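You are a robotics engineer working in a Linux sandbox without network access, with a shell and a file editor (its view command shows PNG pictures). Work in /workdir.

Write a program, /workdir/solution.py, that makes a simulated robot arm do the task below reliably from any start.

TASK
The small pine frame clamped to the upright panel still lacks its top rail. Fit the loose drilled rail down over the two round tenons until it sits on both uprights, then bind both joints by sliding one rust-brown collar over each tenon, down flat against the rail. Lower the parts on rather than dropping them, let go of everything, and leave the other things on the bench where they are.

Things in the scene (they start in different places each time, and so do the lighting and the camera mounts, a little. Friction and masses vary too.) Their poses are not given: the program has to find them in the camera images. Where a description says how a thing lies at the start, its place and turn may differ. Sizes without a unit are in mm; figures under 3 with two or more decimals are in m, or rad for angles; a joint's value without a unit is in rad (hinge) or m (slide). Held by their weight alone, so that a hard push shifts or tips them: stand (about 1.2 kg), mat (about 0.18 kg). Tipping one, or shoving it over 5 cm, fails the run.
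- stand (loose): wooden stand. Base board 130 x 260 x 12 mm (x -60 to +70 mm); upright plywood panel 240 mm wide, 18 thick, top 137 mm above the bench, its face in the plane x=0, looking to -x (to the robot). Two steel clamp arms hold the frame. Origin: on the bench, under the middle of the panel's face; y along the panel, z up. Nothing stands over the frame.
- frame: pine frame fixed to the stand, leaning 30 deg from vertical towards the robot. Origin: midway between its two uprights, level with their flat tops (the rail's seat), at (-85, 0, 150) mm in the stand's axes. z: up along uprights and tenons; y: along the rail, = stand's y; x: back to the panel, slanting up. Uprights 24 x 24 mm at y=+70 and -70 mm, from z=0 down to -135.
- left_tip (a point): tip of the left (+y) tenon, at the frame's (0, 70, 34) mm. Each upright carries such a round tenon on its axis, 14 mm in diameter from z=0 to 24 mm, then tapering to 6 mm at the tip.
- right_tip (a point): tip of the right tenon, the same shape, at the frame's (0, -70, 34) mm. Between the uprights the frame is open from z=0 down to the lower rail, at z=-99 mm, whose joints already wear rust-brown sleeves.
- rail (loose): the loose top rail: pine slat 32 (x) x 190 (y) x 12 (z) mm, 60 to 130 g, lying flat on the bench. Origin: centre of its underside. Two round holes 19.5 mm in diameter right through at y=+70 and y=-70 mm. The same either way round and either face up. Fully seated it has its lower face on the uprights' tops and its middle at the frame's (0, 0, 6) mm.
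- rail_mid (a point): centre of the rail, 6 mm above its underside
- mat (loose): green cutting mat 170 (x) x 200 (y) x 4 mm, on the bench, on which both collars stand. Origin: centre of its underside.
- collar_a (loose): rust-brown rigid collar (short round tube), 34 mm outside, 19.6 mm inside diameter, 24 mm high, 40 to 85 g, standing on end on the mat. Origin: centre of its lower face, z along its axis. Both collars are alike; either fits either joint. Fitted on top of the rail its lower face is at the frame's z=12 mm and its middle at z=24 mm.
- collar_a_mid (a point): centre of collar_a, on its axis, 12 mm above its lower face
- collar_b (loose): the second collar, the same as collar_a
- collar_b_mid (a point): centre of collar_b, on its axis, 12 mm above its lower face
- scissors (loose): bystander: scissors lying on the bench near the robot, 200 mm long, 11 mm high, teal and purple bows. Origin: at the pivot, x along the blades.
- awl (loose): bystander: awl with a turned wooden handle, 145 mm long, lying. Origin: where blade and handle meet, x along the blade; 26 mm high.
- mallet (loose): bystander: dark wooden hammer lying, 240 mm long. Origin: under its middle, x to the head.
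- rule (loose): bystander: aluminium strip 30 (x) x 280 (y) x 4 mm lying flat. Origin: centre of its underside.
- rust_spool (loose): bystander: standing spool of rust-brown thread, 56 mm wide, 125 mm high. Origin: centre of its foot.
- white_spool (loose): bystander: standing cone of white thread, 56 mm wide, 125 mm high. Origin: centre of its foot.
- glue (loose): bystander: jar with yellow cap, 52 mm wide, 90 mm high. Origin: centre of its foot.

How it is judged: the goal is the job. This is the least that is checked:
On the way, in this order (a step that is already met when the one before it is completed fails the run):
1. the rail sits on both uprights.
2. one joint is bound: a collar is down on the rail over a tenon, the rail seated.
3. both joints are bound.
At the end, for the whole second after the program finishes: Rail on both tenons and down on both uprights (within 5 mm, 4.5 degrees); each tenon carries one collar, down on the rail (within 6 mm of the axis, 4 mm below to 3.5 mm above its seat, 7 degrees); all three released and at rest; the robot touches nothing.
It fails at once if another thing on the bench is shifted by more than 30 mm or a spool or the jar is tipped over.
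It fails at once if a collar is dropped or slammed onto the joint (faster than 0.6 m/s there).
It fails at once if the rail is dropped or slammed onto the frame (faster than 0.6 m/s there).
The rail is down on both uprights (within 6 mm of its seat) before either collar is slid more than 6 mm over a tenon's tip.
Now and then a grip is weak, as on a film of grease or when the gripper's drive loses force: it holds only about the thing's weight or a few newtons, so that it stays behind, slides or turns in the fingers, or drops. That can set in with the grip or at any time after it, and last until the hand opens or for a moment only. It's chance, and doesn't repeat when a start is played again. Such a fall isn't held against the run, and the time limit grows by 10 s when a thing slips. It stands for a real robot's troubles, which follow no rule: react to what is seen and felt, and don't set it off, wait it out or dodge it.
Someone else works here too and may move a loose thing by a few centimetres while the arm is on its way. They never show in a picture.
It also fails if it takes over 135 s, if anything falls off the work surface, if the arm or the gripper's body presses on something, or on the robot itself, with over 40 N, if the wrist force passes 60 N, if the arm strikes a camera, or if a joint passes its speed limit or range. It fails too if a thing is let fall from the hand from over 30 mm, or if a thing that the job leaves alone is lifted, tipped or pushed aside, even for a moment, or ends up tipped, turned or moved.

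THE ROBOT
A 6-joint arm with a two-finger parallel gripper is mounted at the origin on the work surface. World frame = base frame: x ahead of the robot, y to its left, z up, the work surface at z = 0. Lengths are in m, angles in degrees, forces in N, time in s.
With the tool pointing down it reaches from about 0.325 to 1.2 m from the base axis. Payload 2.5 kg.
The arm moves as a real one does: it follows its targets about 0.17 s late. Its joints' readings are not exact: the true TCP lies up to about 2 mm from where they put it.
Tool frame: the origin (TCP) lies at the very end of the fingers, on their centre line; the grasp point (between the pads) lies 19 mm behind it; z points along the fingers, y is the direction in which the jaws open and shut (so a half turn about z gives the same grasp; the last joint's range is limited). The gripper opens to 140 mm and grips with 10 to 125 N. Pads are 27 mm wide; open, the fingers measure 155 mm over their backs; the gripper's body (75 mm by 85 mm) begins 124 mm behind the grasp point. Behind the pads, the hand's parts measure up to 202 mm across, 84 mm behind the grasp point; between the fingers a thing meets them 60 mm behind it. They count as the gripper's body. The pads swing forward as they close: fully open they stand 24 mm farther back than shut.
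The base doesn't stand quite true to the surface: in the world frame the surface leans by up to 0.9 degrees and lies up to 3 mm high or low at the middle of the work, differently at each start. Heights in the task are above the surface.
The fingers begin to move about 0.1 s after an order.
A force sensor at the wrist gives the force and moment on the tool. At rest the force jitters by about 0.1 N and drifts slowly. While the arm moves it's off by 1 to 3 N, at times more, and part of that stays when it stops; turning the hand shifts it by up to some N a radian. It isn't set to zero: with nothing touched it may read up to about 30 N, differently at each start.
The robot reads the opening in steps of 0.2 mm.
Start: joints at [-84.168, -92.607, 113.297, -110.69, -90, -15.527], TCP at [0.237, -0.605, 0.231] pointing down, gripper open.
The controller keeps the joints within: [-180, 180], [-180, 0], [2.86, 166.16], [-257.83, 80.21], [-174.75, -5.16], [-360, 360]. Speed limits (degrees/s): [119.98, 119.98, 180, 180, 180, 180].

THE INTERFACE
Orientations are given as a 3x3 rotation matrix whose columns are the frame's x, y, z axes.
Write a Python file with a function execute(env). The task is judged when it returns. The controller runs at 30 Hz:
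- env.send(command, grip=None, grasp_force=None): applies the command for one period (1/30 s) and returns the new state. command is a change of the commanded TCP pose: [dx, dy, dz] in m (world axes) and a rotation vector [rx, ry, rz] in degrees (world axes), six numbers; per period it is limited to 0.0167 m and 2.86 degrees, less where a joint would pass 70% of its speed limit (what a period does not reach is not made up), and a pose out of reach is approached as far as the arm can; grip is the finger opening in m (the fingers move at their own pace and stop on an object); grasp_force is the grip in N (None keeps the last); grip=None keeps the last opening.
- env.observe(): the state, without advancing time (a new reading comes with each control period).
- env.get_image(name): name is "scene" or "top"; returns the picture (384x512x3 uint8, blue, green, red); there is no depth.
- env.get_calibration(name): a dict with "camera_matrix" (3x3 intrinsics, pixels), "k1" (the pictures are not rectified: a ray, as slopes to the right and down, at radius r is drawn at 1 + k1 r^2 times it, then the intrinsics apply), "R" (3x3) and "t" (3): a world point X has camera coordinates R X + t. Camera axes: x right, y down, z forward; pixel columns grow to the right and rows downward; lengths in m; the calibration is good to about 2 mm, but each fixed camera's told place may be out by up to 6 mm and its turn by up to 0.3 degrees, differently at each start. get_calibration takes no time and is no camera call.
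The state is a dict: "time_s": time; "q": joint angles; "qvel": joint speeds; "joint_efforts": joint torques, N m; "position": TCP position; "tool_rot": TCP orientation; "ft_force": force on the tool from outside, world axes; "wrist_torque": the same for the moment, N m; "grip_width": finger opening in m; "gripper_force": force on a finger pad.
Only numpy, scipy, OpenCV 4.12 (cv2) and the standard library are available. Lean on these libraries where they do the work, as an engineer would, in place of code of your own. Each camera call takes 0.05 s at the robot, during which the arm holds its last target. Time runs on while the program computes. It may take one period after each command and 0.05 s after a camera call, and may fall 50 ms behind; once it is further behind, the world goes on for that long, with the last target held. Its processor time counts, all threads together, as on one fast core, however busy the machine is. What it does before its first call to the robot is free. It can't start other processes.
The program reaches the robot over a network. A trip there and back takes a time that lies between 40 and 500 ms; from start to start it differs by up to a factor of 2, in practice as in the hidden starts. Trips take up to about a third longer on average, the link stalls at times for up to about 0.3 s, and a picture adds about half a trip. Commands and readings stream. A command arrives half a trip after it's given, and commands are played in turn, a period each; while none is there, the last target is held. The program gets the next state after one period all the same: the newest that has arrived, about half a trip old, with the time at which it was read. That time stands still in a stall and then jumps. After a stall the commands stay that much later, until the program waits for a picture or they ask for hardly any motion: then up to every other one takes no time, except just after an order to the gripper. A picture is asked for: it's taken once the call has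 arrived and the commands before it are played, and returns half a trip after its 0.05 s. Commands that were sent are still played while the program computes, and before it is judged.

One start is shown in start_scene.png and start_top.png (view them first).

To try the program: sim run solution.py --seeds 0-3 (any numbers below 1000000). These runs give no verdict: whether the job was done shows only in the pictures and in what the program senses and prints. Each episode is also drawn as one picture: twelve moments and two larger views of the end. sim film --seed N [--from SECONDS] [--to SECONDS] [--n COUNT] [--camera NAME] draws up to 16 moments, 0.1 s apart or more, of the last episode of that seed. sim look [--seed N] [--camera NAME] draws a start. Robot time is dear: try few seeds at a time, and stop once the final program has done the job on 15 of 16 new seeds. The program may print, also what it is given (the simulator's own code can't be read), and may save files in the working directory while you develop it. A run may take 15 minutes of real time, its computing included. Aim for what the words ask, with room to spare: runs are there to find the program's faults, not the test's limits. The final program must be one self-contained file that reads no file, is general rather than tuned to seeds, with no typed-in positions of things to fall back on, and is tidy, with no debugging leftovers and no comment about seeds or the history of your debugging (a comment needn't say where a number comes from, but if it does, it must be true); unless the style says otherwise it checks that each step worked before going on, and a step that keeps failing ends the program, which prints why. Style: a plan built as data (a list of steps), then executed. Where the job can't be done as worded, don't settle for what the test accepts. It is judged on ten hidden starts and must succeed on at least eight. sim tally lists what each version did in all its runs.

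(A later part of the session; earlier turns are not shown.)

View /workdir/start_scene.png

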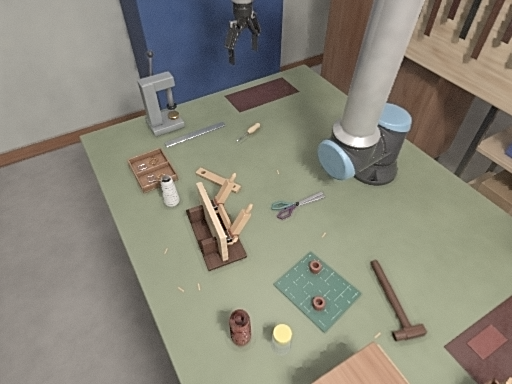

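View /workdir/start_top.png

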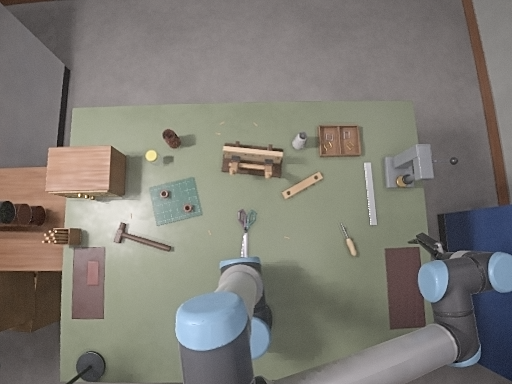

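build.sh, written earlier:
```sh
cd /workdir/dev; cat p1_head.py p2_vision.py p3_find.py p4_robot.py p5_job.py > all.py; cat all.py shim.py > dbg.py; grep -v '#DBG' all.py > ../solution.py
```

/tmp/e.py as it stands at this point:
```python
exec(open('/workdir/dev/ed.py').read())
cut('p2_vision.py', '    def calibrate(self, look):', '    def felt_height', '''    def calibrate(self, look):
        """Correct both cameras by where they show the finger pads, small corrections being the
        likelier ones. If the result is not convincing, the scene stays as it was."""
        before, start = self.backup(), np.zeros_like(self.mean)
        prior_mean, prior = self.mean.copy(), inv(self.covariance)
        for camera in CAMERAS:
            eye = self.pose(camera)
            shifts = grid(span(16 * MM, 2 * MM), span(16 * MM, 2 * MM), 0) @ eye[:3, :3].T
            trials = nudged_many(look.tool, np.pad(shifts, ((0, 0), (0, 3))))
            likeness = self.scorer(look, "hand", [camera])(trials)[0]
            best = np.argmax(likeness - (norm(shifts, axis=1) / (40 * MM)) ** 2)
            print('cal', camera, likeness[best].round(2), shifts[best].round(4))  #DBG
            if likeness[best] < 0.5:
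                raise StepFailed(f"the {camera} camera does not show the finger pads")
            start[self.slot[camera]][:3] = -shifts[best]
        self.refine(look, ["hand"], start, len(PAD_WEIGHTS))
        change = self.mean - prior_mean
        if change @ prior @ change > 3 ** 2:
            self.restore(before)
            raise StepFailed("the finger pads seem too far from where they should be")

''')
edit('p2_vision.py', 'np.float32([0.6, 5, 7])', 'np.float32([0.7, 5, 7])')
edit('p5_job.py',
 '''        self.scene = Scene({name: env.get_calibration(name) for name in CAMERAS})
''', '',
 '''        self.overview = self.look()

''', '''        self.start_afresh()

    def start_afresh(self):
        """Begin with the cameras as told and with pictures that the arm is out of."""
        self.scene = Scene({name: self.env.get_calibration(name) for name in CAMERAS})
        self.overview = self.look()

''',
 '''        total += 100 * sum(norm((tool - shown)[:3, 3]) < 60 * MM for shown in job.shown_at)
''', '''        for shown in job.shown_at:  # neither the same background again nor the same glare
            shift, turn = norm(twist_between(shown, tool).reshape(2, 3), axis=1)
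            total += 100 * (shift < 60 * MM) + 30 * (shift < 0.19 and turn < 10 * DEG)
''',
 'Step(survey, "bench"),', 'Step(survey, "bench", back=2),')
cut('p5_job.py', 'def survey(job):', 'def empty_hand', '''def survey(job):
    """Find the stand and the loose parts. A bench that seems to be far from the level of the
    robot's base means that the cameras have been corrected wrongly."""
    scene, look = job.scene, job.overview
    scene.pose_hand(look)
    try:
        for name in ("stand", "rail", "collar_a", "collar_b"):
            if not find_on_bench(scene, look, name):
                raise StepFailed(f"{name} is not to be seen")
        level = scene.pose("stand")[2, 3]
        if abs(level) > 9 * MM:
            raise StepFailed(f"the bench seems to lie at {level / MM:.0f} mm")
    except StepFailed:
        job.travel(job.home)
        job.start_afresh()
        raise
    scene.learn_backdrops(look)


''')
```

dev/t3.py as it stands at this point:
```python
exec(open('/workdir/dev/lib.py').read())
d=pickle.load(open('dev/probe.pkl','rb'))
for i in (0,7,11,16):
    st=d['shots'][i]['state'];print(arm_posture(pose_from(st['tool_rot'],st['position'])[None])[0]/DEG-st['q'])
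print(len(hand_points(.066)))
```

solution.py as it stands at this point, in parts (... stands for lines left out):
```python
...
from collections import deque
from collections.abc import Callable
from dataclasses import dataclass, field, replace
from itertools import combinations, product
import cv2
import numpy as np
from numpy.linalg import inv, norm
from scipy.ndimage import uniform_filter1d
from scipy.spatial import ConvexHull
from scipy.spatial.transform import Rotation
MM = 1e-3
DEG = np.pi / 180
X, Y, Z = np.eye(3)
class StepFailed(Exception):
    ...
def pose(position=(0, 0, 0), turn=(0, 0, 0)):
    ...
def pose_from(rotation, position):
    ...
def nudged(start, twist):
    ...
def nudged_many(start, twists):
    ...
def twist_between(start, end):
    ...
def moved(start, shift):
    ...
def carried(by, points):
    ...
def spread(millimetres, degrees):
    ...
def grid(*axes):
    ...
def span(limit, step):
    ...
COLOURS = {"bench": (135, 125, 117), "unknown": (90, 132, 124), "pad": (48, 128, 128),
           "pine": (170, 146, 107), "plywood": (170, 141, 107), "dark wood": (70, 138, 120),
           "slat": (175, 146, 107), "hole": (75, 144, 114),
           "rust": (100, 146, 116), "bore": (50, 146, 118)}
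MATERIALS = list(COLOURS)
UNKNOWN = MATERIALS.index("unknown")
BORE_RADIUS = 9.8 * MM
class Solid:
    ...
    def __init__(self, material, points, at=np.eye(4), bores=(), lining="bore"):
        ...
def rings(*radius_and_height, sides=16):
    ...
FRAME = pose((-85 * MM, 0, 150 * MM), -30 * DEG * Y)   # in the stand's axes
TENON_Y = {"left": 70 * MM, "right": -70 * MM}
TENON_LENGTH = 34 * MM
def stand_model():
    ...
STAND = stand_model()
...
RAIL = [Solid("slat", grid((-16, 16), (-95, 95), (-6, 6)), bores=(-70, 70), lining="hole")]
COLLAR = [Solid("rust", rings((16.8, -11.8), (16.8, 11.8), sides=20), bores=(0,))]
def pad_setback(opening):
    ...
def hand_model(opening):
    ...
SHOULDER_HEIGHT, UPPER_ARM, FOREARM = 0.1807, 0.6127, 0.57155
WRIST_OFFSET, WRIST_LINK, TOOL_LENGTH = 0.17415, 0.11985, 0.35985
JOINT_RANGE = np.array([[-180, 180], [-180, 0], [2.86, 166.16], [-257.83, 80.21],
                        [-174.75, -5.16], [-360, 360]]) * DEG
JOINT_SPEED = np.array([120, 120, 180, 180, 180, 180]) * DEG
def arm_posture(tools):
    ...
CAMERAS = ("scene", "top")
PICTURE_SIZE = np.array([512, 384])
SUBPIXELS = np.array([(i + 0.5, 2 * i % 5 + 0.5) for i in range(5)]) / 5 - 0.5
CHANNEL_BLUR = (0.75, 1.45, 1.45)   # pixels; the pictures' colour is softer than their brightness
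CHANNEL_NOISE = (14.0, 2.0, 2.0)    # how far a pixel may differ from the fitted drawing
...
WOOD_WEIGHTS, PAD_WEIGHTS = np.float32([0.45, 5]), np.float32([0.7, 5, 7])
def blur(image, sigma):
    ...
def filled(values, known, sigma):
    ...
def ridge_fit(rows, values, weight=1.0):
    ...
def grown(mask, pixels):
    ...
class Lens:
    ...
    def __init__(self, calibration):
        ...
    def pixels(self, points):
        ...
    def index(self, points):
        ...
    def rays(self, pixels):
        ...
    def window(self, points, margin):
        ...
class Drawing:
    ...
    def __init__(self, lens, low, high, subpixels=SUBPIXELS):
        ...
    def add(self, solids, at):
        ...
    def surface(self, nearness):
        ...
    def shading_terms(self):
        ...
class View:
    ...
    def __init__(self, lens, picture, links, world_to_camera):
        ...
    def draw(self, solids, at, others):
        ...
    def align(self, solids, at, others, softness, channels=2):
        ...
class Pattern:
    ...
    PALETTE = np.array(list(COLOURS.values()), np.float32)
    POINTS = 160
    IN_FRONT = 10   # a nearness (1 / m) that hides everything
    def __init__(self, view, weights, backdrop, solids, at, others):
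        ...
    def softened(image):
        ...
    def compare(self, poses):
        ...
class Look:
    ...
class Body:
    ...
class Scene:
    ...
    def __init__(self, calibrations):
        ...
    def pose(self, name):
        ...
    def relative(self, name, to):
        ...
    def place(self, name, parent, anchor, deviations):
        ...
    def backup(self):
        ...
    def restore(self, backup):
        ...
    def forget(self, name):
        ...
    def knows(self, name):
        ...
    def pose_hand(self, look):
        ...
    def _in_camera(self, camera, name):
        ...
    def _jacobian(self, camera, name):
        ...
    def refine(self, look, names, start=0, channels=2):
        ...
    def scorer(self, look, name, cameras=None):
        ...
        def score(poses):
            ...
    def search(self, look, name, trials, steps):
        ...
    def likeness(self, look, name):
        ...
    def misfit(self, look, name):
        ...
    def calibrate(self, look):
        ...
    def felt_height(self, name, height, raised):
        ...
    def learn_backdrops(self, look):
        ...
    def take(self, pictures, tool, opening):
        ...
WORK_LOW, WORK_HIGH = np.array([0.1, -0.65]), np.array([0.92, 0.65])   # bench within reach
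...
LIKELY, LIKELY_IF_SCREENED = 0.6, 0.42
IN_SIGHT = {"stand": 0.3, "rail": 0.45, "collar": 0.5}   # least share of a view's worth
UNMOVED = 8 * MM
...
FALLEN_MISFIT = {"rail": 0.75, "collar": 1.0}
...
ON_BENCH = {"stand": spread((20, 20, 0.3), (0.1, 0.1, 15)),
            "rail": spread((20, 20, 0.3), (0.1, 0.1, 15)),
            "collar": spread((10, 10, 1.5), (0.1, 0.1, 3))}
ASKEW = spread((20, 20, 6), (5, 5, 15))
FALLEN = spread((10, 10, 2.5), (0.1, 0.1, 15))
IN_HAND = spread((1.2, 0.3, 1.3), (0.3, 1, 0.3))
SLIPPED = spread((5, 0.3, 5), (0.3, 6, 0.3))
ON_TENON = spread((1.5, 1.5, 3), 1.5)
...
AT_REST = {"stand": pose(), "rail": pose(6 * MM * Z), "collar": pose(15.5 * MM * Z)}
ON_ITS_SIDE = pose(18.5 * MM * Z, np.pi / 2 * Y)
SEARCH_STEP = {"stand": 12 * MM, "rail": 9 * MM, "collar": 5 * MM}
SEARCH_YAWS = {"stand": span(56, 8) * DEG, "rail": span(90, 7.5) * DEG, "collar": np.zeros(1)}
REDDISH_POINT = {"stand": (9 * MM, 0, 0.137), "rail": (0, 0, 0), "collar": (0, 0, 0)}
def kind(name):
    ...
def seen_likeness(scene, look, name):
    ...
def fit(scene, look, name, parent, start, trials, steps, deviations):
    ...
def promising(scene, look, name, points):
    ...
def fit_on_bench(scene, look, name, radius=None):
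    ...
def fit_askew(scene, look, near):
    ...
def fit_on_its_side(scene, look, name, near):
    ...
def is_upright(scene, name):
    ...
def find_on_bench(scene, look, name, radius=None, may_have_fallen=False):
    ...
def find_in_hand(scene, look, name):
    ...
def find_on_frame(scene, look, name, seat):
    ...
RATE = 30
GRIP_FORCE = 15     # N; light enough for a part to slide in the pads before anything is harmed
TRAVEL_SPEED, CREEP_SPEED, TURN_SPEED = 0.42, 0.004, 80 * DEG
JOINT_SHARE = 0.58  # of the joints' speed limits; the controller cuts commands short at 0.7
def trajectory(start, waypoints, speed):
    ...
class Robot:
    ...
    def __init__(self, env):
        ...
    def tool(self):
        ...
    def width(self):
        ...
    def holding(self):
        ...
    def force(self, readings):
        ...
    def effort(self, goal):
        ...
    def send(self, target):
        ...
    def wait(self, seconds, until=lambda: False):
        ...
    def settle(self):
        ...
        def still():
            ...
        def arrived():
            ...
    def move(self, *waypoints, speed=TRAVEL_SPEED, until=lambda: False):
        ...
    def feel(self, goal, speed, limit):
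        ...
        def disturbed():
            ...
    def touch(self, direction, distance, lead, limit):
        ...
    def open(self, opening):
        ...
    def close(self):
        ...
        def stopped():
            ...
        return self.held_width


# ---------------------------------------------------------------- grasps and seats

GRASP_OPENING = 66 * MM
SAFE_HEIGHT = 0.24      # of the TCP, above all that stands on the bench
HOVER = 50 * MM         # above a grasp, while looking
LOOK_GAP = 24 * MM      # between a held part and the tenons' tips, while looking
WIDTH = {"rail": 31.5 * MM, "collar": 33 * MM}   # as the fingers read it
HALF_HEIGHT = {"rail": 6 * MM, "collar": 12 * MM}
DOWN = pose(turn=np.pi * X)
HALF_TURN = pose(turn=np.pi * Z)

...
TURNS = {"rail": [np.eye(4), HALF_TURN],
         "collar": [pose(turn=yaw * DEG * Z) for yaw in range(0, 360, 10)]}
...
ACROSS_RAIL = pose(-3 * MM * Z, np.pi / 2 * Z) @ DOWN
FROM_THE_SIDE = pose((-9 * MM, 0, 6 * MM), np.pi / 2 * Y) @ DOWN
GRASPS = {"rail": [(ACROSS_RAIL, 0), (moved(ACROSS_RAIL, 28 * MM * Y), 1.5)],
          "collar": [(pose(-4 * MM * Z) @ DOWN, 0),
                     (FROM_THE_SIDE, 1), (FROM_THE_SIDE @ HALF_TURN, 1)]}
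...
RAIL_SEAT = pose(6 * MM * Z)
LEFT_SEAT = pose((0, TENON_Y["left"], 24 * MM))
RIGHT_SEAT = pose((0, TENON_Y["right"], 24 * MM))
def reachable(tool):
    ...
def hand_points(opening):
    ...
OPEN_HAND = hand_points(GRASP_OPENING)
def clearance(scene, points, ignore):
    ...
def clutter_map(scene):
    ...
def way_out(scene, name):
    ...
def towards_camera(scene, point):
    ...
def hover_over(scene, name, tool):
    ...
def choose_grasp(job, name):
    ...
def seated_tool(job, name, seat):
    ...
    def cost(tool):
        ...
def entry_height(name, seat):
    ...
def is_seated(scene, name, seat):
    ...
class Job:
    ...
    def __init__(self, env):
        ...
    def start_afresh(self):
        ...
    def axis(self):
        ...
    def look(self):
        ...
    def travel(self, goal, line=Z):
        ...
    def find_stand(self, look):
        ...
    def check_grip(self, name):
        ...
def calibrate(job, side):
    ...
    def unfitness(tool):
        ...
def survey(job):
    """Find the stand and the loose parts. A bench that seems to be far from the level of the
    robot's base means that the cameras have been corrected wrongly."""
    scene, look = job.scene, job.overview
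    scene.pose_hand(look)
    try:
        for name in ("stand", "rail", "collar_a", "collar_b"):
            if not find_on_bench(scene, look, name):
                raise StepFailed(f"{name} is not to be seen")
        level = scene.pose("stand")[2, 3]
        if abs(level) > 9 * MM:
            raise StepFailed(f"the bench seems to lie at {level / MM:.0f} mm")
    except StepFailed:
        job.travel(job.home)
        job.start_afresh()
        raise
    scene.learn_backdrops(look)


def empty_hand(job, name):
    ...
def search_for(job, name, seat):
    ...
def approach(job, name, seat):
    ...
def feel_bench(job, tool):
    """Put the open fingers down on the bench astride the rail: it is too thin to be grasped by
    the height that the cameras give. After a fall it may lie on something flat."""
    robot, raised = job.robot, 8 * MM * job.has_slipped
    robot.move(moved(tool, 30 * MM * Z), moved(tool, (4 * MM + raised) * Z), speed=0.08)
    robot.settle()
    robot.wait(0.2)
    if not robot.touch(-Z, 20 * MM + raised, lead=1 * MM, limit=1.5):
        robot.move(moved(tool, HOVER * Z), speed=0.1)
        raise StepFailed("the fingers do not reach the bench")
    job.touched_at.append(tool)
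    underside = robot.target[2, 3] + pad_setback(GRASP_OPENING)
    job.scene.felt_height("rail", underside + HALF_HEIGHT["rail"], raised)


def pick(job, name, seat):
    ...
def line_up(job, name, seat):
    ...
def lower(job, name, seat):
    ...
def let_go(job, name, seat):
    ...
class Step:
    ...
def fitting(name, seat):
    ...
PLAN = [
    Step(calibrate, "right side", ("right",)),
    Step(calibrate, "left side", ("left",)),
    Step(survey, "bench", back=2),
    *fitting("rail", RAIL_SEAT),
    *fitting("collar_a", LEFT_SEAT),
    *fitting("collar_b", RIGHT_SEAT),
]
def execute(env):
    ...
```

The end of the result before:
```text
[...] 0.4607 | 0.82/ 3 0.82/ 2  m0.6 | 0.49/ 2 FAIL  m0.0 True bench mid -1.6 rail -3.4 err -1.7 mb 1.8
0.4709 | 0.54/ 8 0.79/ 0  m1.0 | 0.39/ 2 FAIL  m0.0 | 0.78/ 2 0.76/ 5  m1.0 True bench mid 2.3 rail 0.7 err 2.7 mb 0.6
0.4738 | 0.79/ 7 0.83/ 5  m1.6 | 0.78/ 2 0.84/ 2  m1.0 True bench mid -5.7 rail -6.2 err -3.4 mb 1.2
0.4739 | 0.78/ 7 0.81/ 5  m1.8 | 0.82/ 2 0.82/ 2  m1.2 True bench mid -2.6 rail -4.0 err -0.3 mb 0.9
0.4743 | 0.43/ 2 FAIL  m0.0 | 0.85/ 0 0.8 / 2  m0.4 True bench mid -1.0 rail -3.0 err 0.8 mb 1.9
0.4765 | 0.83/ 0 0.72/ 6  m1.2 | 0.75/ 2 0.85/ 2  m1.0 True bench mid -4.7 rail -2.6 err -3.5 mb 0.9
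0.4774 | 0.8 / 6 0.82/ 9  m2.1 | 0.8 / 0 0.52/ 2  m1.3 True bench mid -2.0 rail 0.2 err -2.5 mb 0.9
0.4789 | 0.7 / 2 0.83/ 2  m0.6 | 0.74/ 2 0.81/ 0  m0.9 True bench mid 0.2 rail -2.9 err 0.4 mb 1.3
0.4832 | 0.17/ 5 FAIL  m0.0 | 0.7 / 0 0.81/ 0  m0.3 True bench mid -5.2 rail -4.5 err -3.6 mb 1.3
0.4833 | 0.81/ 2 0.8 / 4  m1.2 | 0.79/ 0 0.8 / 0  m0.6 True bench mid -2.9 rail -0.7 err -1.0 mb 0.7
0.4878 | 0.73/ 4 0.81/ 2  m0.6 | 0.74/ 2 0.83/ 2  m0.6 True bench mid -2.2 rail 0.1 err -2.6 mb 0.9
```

```bash
cd /workdir && cat > /tmp/e.py <<'EOF'
exec(open('/workdir/dev/ed.py').read())
edit('p5_job.py', 'if abs(level) > 9 * MM:', 'if abs(level) > 12 * MM:',
 '''    robot.move(moved(tool, 30 * MM * Z), moved(tool, (4 * MM + raised) * Z), speed=0.08)
''', '''    above = max(4 * MM + raised, HIGHEST_BENCH - pad_setback(GRASP_OPENING) - tool[2, 3])
    robot.move(moved(tool, 30 * MM * Z), moved(tool, above * Z), speed=0.08)
''', 'robot.touch(-Z, 20 * MM + raised,', 'robot.touch(-Z, above + 16 * MM,',
 '''HOVER = 50 * MM ''', '''HIGHEST_BENCH = 9 * MM  # below this the fingers creep down to the bench, wherever it was seen
HOVER = 50 * MM ''')
EOF
python3 /tmp/e.py && sh dev/build.sh && awk 'length>100 {print FNR": "$0}' solution.py; sim run dev/dbg.py --seeds 210-211
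```

```text
seed 210: ran (76.47 s, 7.79 s of it while the program computed)
  peaks (forces smoothed over 0.04 s; joint_speed as a share of its limit): {'wrist_N': 33.01, 'joint_speed': 0.58}; upsets: ['rail was moved 23 mm at 13.2 s']
  printed:
    tag 0.4444
    cal scene 0.63 [-0.      0.0036 -0.0026]
    cal top 0.83 [-0.0001 -0.006   0.0001]
      4.2 s  calibrate (right side): done
    cal scene 0.61 [0. 0. 0.]
    cal top 0.79 [0. 0. 0.]
      7.4 s  calibrate (left side): done
      find stand bench 0.82 2.0 [689.6, 55.2, -0.0] [-0.0, -0.0, 3.0]
      find rail bench 0.87 2.0 [524.5, -340.0, 6.0] [0.0, 0.0, 8.8]
      find collar_a bench 0.85 2.0 [500.5, 290.9, 14.8] [-0.0, 0.0, 0.0]
      find collar_b bench 0.85 2.0 [587.9, 378.4, 14.8] [-0.0, -0.0, -0.6]
      7.4 s  survey (bench): done
      find rail bench 0.83 1.08 [505.0, -351.0, 6.0] [0.0, 0.0, 8.7]
      shift [-19.3 -10.9  -0.1   0.    0.   -0.1]
      find rail bench 0.83 1.24 [505.4, -352.2, 6.0] [0.0, 0.0, 8.8]
      shift [ 0.4 -1.1 -0.1  0.   0.   0.1]
      bench error 2.2
      width 0.031144 15.01466989517212
     26.2 s  pick (rail): done
      find stand bench 0.77 1.78 [688.9, 55.2, 0.1] [0.0, 0.0, 2.9]
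      firm 0.85 [ 0.4  0.  -0.5  0.2  0.4 -0.1]
      find rail hand 0.84 1.64 [1.2, -0.0, -3.9] [-127.1, -126.8, 0.3]
      shift [ 0.7  1.  -1.5  0.4  0.3  0. ]
     29.4 s  line_up (rail): done
      lowered 1.1 True
     35.2 s  lower (rail): done
      find stand bench 0.78 1.77 [689.8, 55.2, 0.1] [0.0, 0.0, 3.0]
      find rail frame 0.83 1.58 [-0.8, 0.3, 7.0] [0.3, -2.5, -0.5]
      seat offset rail [-0.8  0.3  1. ] 0.3
     37.7 s  let_go (rail): done
      find collar_a bench 0.84 1.13 [501.7, 291.2, 15.0] [-0.0, 0.0, 0.1]
      shift [ 1.   0.3 -0.2 -0.  -0.   0.2]
      width 0.033205 14.575543949904386
     44.7 s  pick (collar_a): done
      find stand bench 0.78 1.73 [689.9, 55.1, 0.1] [-0.0, 0.0, 3.0]
      firm 0.79 [-0.2  0.  -0.5  0.   0.1  0. ]
      find collar_a hand 0.8 1.35 [1.9, -0.0, -5.2] [-179.7, 0.0, 10.0]
      shift [ 1.4  0.3 -1.1 -0.   0.2  0. ]
     47.7 s  line_up (collar_a): done
      lowered 0.8 True
     53.5 s  lower (collar_a): done
      find stand bench 0.77 1.63 [691.0, 55.1, 0.1] [-0.0, 0.0, 2.7]
      find collar_a frame 0.67 1.58 [-0.6, 70.7, 24.6] [0.1, -0.5, 0.8]
      seat offset collar_a [-0.6  0.7  0.6] 0.1
     56.0 s  let_go (collar_a): done
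      find collar_b bench 0.82 0.77 [589.2, 378.7, 14.7] [-0.0, -0.0, -1.0]
      shift [ 0.4  0.1  0.  -0.  -0.  -0.3]
      width 0.032289 15.436670053750277
     63.2 s  pick (collar_b): done
      find stand bench 0.77 1.64 [691.0, 55.1, 0.1] [-0.0, 0.0, 2.7]
      firm 0.73 [ 0.2  0.  -0.8  0.   0.3  0. ]
      find collar_b hand 0.74 1.31 [3.1, -0.0, -6.8] [-179.8, -0.0, 8.5]
      shift [ 0.9  0.2 -1.2 -0.   0.3  0. ]
     66.4 s  line_up (collar_b): done
      lowered 1.1 True
     72.0 s  lower (collar_b): done
      find stand bench 0.77 1.62 [691.9, 55.2, 0.1] [-0.0, 0.0, 2.9]
      find collar_b frame 0.62 1.63 [-2.0, -69.6, 24.3] [-0.1, -0.6, -0.2]
      seat offset collar_b [-2.   0.4  0.3] -0.1
     74.6 s  let_go (collar_b): done
    The rail and both collars were seen on their seats.
seed 211: ran (85.07 s, 8.66 s of it while the program computed)
  peaks (forces smoothed over 0.04 s; joint_speed as a share of its limit): {'wrist_N': 29.17, 'joint_speed': 0.59}; upsets: ['rail was moved 22 mm at 12.4 s']
  printed:
    tag 0.4717
    cal scene 0.81 [-0.0032 -0.0017  0.0026]
    cal top 0.79 [-0.004  -0.0001 -0.0005]
      4.0 s  calibrate (right side): done
    cal scene 0.79 [0. 0. 0.]
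    cal top 0.81 [0. 0. 0.]
      7.5 s  calibrate (left side): done
      find stand bench 0.75 2.0 [645.0, 31.0, -0.0] [0.0, 0.0, 3.3]
      find rail bench 0.83 2.0 [477.2, 284.4, 6.0] [0.0, 0.0, -7.8]
      find collar_a bench 0.81 2.0 [435.9, -267.7, 15.7] [-0.0, -0.0, -0.2]
      find collar_b bench 0.76 1.42 [521.6, -152.5, 15.5] [0.0, 0.0, 0.0]
      7.5 s  survey (bench): done
      find rail bench 0.78 1.29 [497.2, 292.6, 5.9] [0.0, 0.0, -7.5]
      shift [20.   8.3 -1.  -0.  -0.   0.3]
      find rail bench 0.74 0.96 [497.4, 293.8, 5.9] [0.0, 0.0, -7.4]
      shift [ 0.1  1.1 -0.   0.   0.   0. ]
      bench error 5.0
      width 0.031144 15.112359076738358
     24.6 s  pick (rail): done
      find stand bench 0.75 1.83 [645.3, 32.1, -0.0] [-0.0, -0.0, 3.4]
      firm 0.78 [ 1.  -0.   0.  -0.   0.3  0.1]
      find rail hand 0.78 1.77 [2.6, -0.0, -3.0] [-127.0, -127.2, 0.5]
      shift [-0.2  1.3  0.3  0.4 -0.1  0.3]
     27.6 s  line_up (rail): done
      lowered 0.5 True
     34.0 s  lower (rail): done
      find stand bench 0.74 1.72 [646.0, 32.0, -0.0] [0.0, -0.0, 3.5]
      find rail frame 0.77 1.57 [-1.8, 1.7, 6.6] [1.0, 1.3, -0.4]
      seat offset rail [-1.8  1.7  0.6] 1.0
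     36.4 s  let_go (rail): done
      find collar_a bench 0.82 0.98 [435.6, -266.7, 16.2] [-0.0, 0.0, 0.6]
      shift [-0.6 -0.7  0.2 -0.   0.   0.8]
      width 0.033205 14.549609203284781
     43.8 s  pick (collar_a): done
      find stand bench 0.73 1.7 [645.8, 31.7, -0.0] [0.1, -0.0, 3.4]
      firm 0.73 [-0.4  0.   0.   0.   0.1 -0. ]
      find collar_a hand 0.71 1.37 [0.5, -0.0, -4.5] [-179.9, 0.0, 4.6]
      shift [ 0.8 -0.2 -0.1  0.1  0.1 -0. ]
     46.9 s  line_up (collar_a): done
      lowered 0.9 True
     52.3 s  lower (collar_a): done
      find stand bench 0.72 1.67 [646.4, 31.9, -0.1] [0.1, -0.0, 3.1]
      find collar_a frame 0.7 1.58 [-1.8, 70.9, 24.6] [0.1, 0.0, 0.4]
      seat offset collar_a [-1.8  0.9  0.6] 0.1
     54.6 s  let_go (collar_a): done
      find collar_b bench 0.74 1.26 [522.0, -150.6, 15.5] [-0.0, 0.0, 0.1]
      shift [ 0.   0.3 -0.1  0.  -0.   0.1]
      width 0.033663 14.543093508691527
     68.1 s  pick (collar_b): done
      find stand bench 0.73 1.67 [646.9, 32.1, -0.1] [0.1, -0.0, 3.3]
      firm 0.78 [-0.5  0.  -0.6  0.   0.1 -0. ]
      find collar_b hand 0.77 1.29 [-1.8, 0.0, -4.3] [-179.6, -0.0, 11.3]
      shift [ 1.9 -0.2 -0.3 -0.1  0.1  0.2]
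     71.2 s  line_up (collar_b): done
      lowered 0.8 True
     76.9 s  lower (collar_b): done
      find stand bench 0.72 1.63 [647.2, 32.0, -0.1] [0.0, -0.0, 3.4]
      find collar_b frame 0.58 1.75 [-2.3, -71.1, 33.9] [0.2, -0.7, -0.3]
      seat offset collar_b [-2.3 -1.1  9.9] 0.2
     79.4 s  let_go (collar_b) failed: collar_b is not seen on its seat
      find stand bench 0.66 1.62 [647.1, 31.9, -0.1] [0.0, -0.0, 3.5]
      find collar_b frame 0.67 1.83 [-2.3, -71.2, 31.1] [0.3, -0.7, -0.1]
      seat offset collar_b [-2.3 -1.2  7.1] 0.3
      find collar_b frame 0.6 1.79 [-0.1, -69.8, 28.1] [0.2, 0.0, 0.2]
      shift [ 3.3  1.6 -1.5 -0.2  0.7  0.2]
      seat offset collar_b [-0.1  0.2  4.1] 0.2
     83.4 s  pick (collar_b): done
    The rail and both collars were seen on their seats.
seed 210 drawn, picture: /workdir/pics/film_61_210.png
seed 211 drawn, picture: /workdir/pics/film_61_211.png
2 run
```

```bash
cd /workdir && cat > dev/t23.py <<'EOF'
exec(open('/workdir/dev/lib.py').read())
cal,looks,log=load('0.4717');T=[]
for L in looks[-3:]:
    sc,l=revive(cal,L)
    for c in CAMERAS:
        v=l.views[c];p=v.lens.pixels(sc.relative('collar_b',c)[:3,3]).round().astype(int)
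        T.append(cv2.resize(L['pics'][c][p[1]-20:p[1]+20,p[0]-20:p[0]+20],None,fx=8,fy=8,interpolation=cv2.INTER_CUBIC))
        T.append(overlay(sc,l,L['pics'],c,'collar_b',40,8))
    for z in range(-4,16,2):
        s=moved(RIGHT_SEAT,(-.002,0,z*MM));sc.place('collar_b','frame',s,ON_TENON)
        print(z,np.round([sc.scorer(l,'collar_b',[c])(s[None])[0][0] for c in CAMERAS],2),'%.3f'%sc.misfit(l,'collar_b'))
    print()
sheet(T,4,'dev/a.png')
EOF
python3 dev/t23.py
```

View /workdir/dev/a.png

```text
Traceback (most recent call last):
  File "/workdir/dev/t23.py", line 6, in <module>
    v=l.views[c];p=v.lens.pixels(sc.relative('collar_b',c)[:3,3]).round().astype(int)
                                 ~~~~~~~~~~~^^^^^^^^^^^^^^
  File "<string>", line 507, in relative
  File "<string>", line 504, in pose
  File "<string>", line 47, in nudged
TypeError: 'NoneType' object is not subscriptable
```

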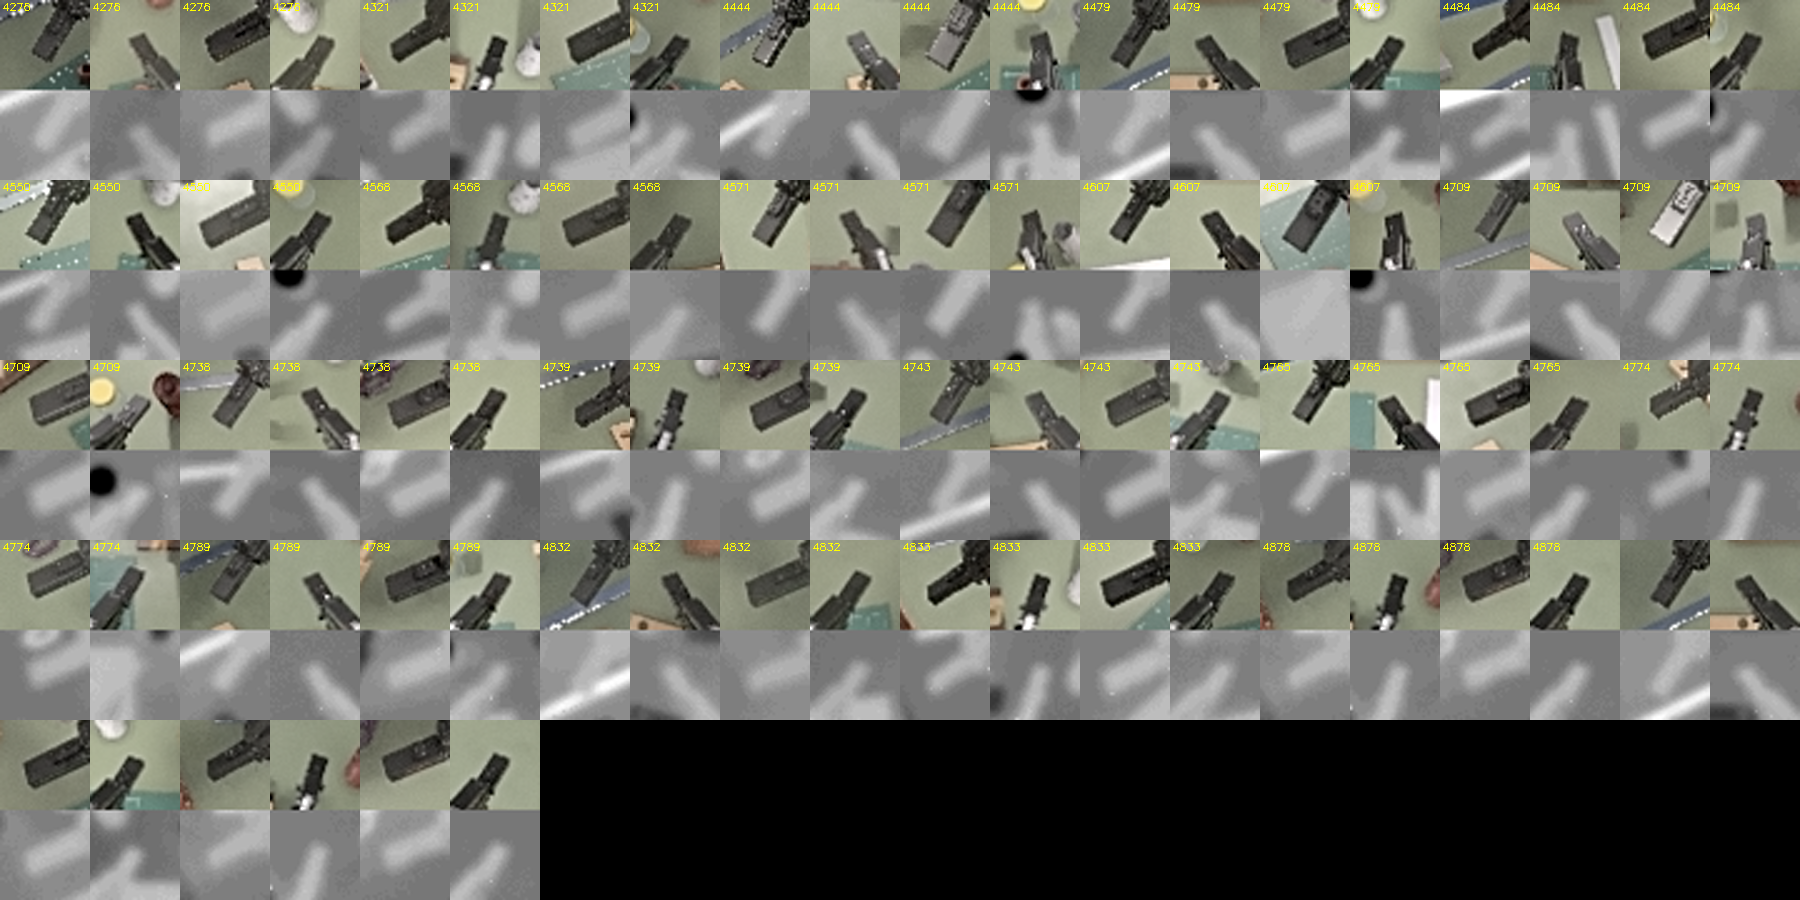

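```bash
cd /workdir && sed -i "s/    sc,l=revive(cal,L)/    sc,l=revive(cal,L);sc.place('collar_b','frame',RIGHT_SEAT,ON_TENON);sc.learn_backdrops if 0 else 0/" dev/t23.py && python3 - <<'EOF'
s=open('/workdir/dev/t23.py').read()
s=s.replace("T=[]\n","T=[]\nI=[i for i,L in enumerate(looks) if L['after'][2]['stand'][1] is not None][0]\ns0,_=revive(cal,looks[I]);l0=s0.take(looks[0]['pics'],looks[0]['tool'],looks[0]['opening']);s0.learn_backdrops(l0)\n").replace("sc.learn_backdrops if 0 else 0","sc.backdrops=s0.backdrops")
open('/workdir/dev/t23.py','w').write(s)
EOF
python3 dev/t23.py
```

View /workdir/dev/a.png

```text
-4 [0.72 0.5 ] 0.624
-2 [0.75 0.5 ] 0.608
0 [0.76 0.5 ] 0.624
2 [0.77 0.54] 0.647
4 [0.72 0.53] 0.626
6 [0.71 0.51] 0.645
8 [0.66 0.5 ] 0.657
10 [0.58 0.49] 0.651
12 [0.56 0.46] 0.630
14 [0.45 0.46] 0.628

-4 [0.72 0.53] 0.488
-2 [0.75 0.56] 0.460
0 [0.77 0.55] 0.483
2 [0.76 0.54] 0.502
4 [0.73 0.56] 0.476
6 [0.74 0.55] 0.483
8 [0.68 0.52] 0.495
10 [0.61 0.53] 0.504
12 [0.58 0.51] 0.492
14 [0.47 0.5 ] 0.494

-4 [0.73 0.33] 0.445
-2 [0.75 0.36] 0.430
0 [0.77 0.34] 0.454
2 [0.78 0.36] 0.487
4 [0.73 0.39] 0.473
6 [0.74 0.36] 0.486
8 [0.68 0.33] 0.503
10 [0.61 0.34] 0.526
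12 [0.57 0.33] 0.514
14 [0.46 0.32] 0.520
```

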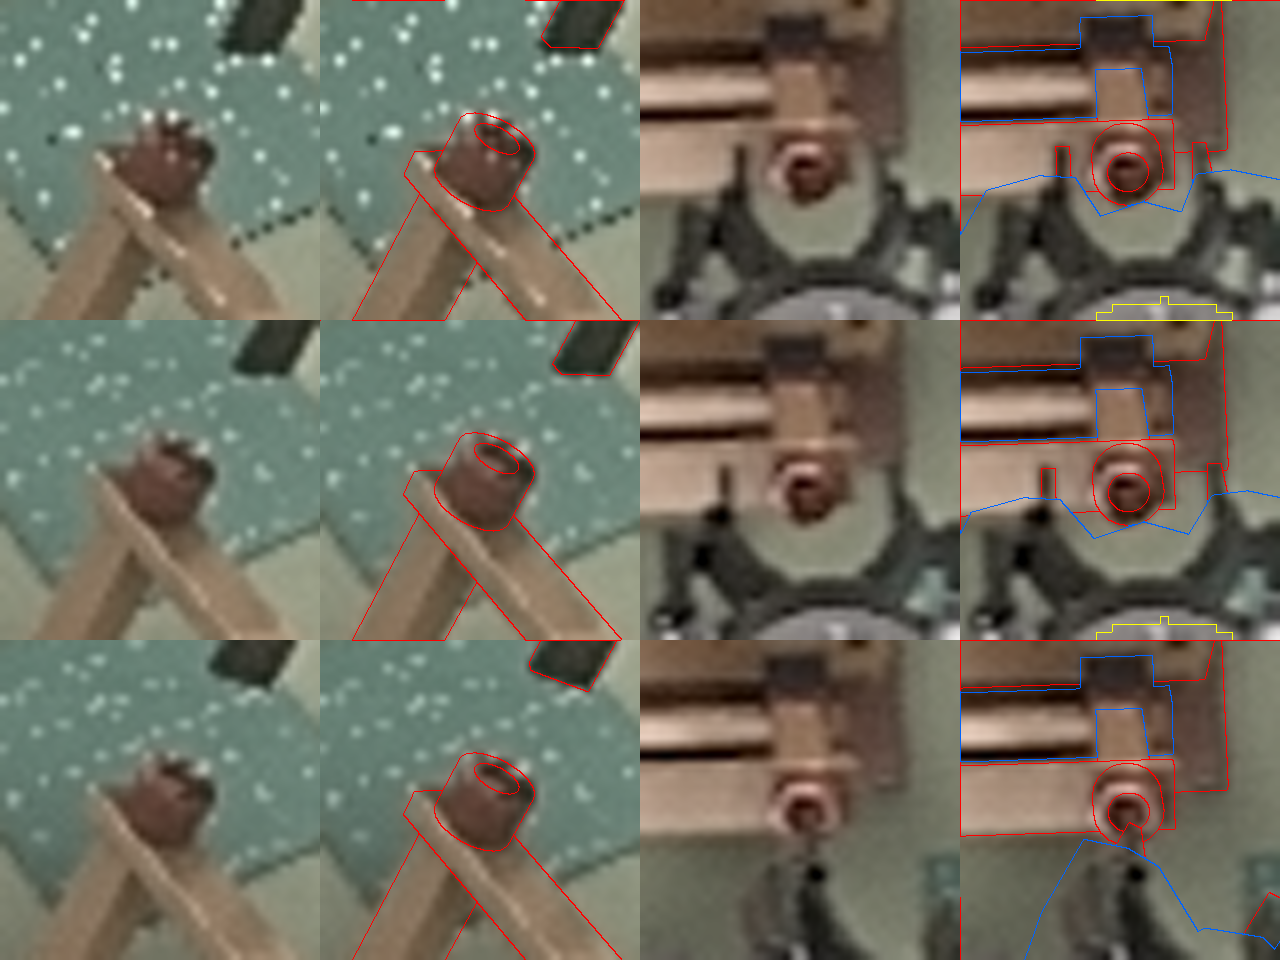

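```bash
cd /workdir && cat > dev/t24.py <<'EOF'
exec(open('/workdir/dev/lib.py').read())
cal,looks,log=load('0.4717')
I=[i for i,L in enumerate(looks) if L['after'][2]['stand'][1] is not None][0]
s0,_=revive(cal,looks[I]);l0=s0.take(looks[0]['pics'],looks[0]['tool'],looks[0]['opening']);s0.learn_backdrops(l0)
for L in looks[-3:]:
    sc,l=revive(cal,L);sc.backdrops=s0.backdrops
    sc.place('collar_b','frame',RIGHT_SEAT,ON_TENON)
    tr=RIGHT_SEAT@nudged_many(np.eye(4),grid(0,0,np.arange(0,36,4)*MM,0,0,0))
    for c in CAMERAS: print(c,np.round(sc.scorer(l,'collar_b',[c])(tr),2).tolist())
    print(np.round(sc.scorer(l,'collar_b')(tr),2).tolist())
    b=sc.backup();sc.refine(l,['collar_b']);print('refined from seat',sc.relative('collar_b','frame')[:3,3]*1000,sc.likeness(l,'collar_b'),sc.misfit(l,'collar_b'));sc.restore(b)
    find_on_frame(sc,l,'collar_b',RIGHT_SEAT);print(sc.misfit(l,'collar_b'))
EOF
python3 dev/t24.py
```

```text
scene [[0.75, 0.7400000095367432, 0.6800000071525574, 0.5799999833106995, 0.44999998807907104, 0.3199999928474426, 0.1899999976158142, 0.07999999821186066, -0.009999999776482582], [0.8999999761581421, 0.9700000286102295, 1.0, 1.0, 1.0, 1.0, 1.0, 1.0, 0.9900000095367432]]
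top [[0.5099999904632568, 0.5199999809265137, 0.5, 0.5, 0.49000000953674316, 0.46000000834465027, 0.4300000071525574, 0.4099999964237213, 0.3799999952316284], [0.8299999833106995, 0.8299999833106995, 0.7799999713897705, 0.7799999713897705, 0.7799999713897705, 0.6899999976158142, 0.6899999976158142, 0.6100000143051147, 0.6000000238418579]]
[[0.6700000166893005, 0.6700000166893005, 0.6299999952316284, 0.5799999833106995, 0.49000000953674316, 0.4000000059604645, 0.3100000023841858, 0.2199999988079071, 0.15000000596046448], [1.7300000190734863, 1.7899999618530273, 1.7799999713897705, 1.7799999713897705, 1.7799999713897705, 1.690000057220459, 1.690000057220459, 1.6100000143051147, 1.590000033378601]]
refined from seat [ -1.994 -70.72   25.211] [np.float32(0.6863968), np.float32(1.7312627)] 0.6417916614637562
  find collar_b frame 0.69 1.73 [-2.0, -70.7, 25.2] [-0.2, -0.6, -0.3]
0.6417916614637562
scene [[0.7799999713897705, 0.7599999904632568, 0.699999988079071, 0.5899999737739563, 0.4399999976158142, 0.27000001072883606, 0.11999999731779099, 0.019999999552965164, -0.05000000074505806], [0.8999999761581421, 0.9800000190734863, 1.0, 1.0, 1.0, 1.0, 1.0, 1.0, 1.0]]
top [[0.5400000214576721, 0.5600000023841858, 0.550000011920929, 0.550000011920929, 0.5299999713897705, 0.5099999904632568, 0.47999998927116394, 0.4699999988079071, 0.4399999976158142], [0.8899999856948853, 0.8899999856948853, 0.8399999737739563, 0.8399999737739563, 0.8399999737739563, 0.7599999904632568, 0.7599999904632568, 0.6800000071525574, 0.6800000071525574]]
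[[0.699999988079071, 0.699999988079071, 0.6600000262260437, 0.6000000238418579, 0.5099999904632568, 0.4000000059604645, 0.30000001192092896, 0.20999999344348907, 0.1599999964237213], [1.7899999618530273, 1.8700000047683716, 1.840000033378601, 1.840000033378601, 1.840000033378601, 1.7599999904632568, 1.7599999904632568, 1.6799999475479126, 1.6799999475479126]]
refined from seat [ -2.068 -70.98   24.957] [np.float32(0.696532), np.float32(1.7750125)] 0.4739155451958107
  find collar_b frame 0.65 1.81 [-2.3, -71.4, 31.0] [0.4, -0.8, -0.0]
0.4779095927326828
scene [[0.7599999904632568, 0.7400000095367432, 0.6800000071525574, 0.5699999928474426, 0.4300000071525574, 0.2800000011920929, 0.1599999964237213, 0.05999999865889549, -0.009999999776482582], [0.9100000262260437, 0.9800000190734863, 1.0, 1.0, 1.0, 1.0, 1.0, 1.0, 1.0]]
top [[0.36000001430511475, 0.3700000047683716, 0.3499999940395355, 0.3700000047683716, 0.36000001430511475, 0.3400000035762787, 0.33000001311302185, 0.2800000011920929, 0.27000001072883606], [0.8700000047683716, 0.8700000047683716, 0.8399999737739563, 0.8399999737739563, 0.8299999833106995, 0.7799999713897705, 0.7799999713897705, 0.7200000286102295, 0.7200000286102295]]
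[[0.6000000238418579, 0.6000000238418579, 0.5600000023841858, 0.5, 0.41999998688697815, 0.3199999928474426, 0.25, 0.17000000178813934, 0.10999999940395355], [1.7799999713897705, 1.840000033378601, 1.840000033378601, 1.840000033378601, 1.8300000429153442, 1.7799999713897705, 1.7799999713897705, 1.7200000286102295, 1.7200000286102295]]
refined from seat [ -0.32  -69.789  23.985] [np.float32(0.59546727), np.float32(1.7625126)] 0.45190396885020323
  find collar_b frame 0.6 1.79 [-0.0, -69.8, 28.1] [0.2, 0.0, 0.1]
0.4533384450045465
```

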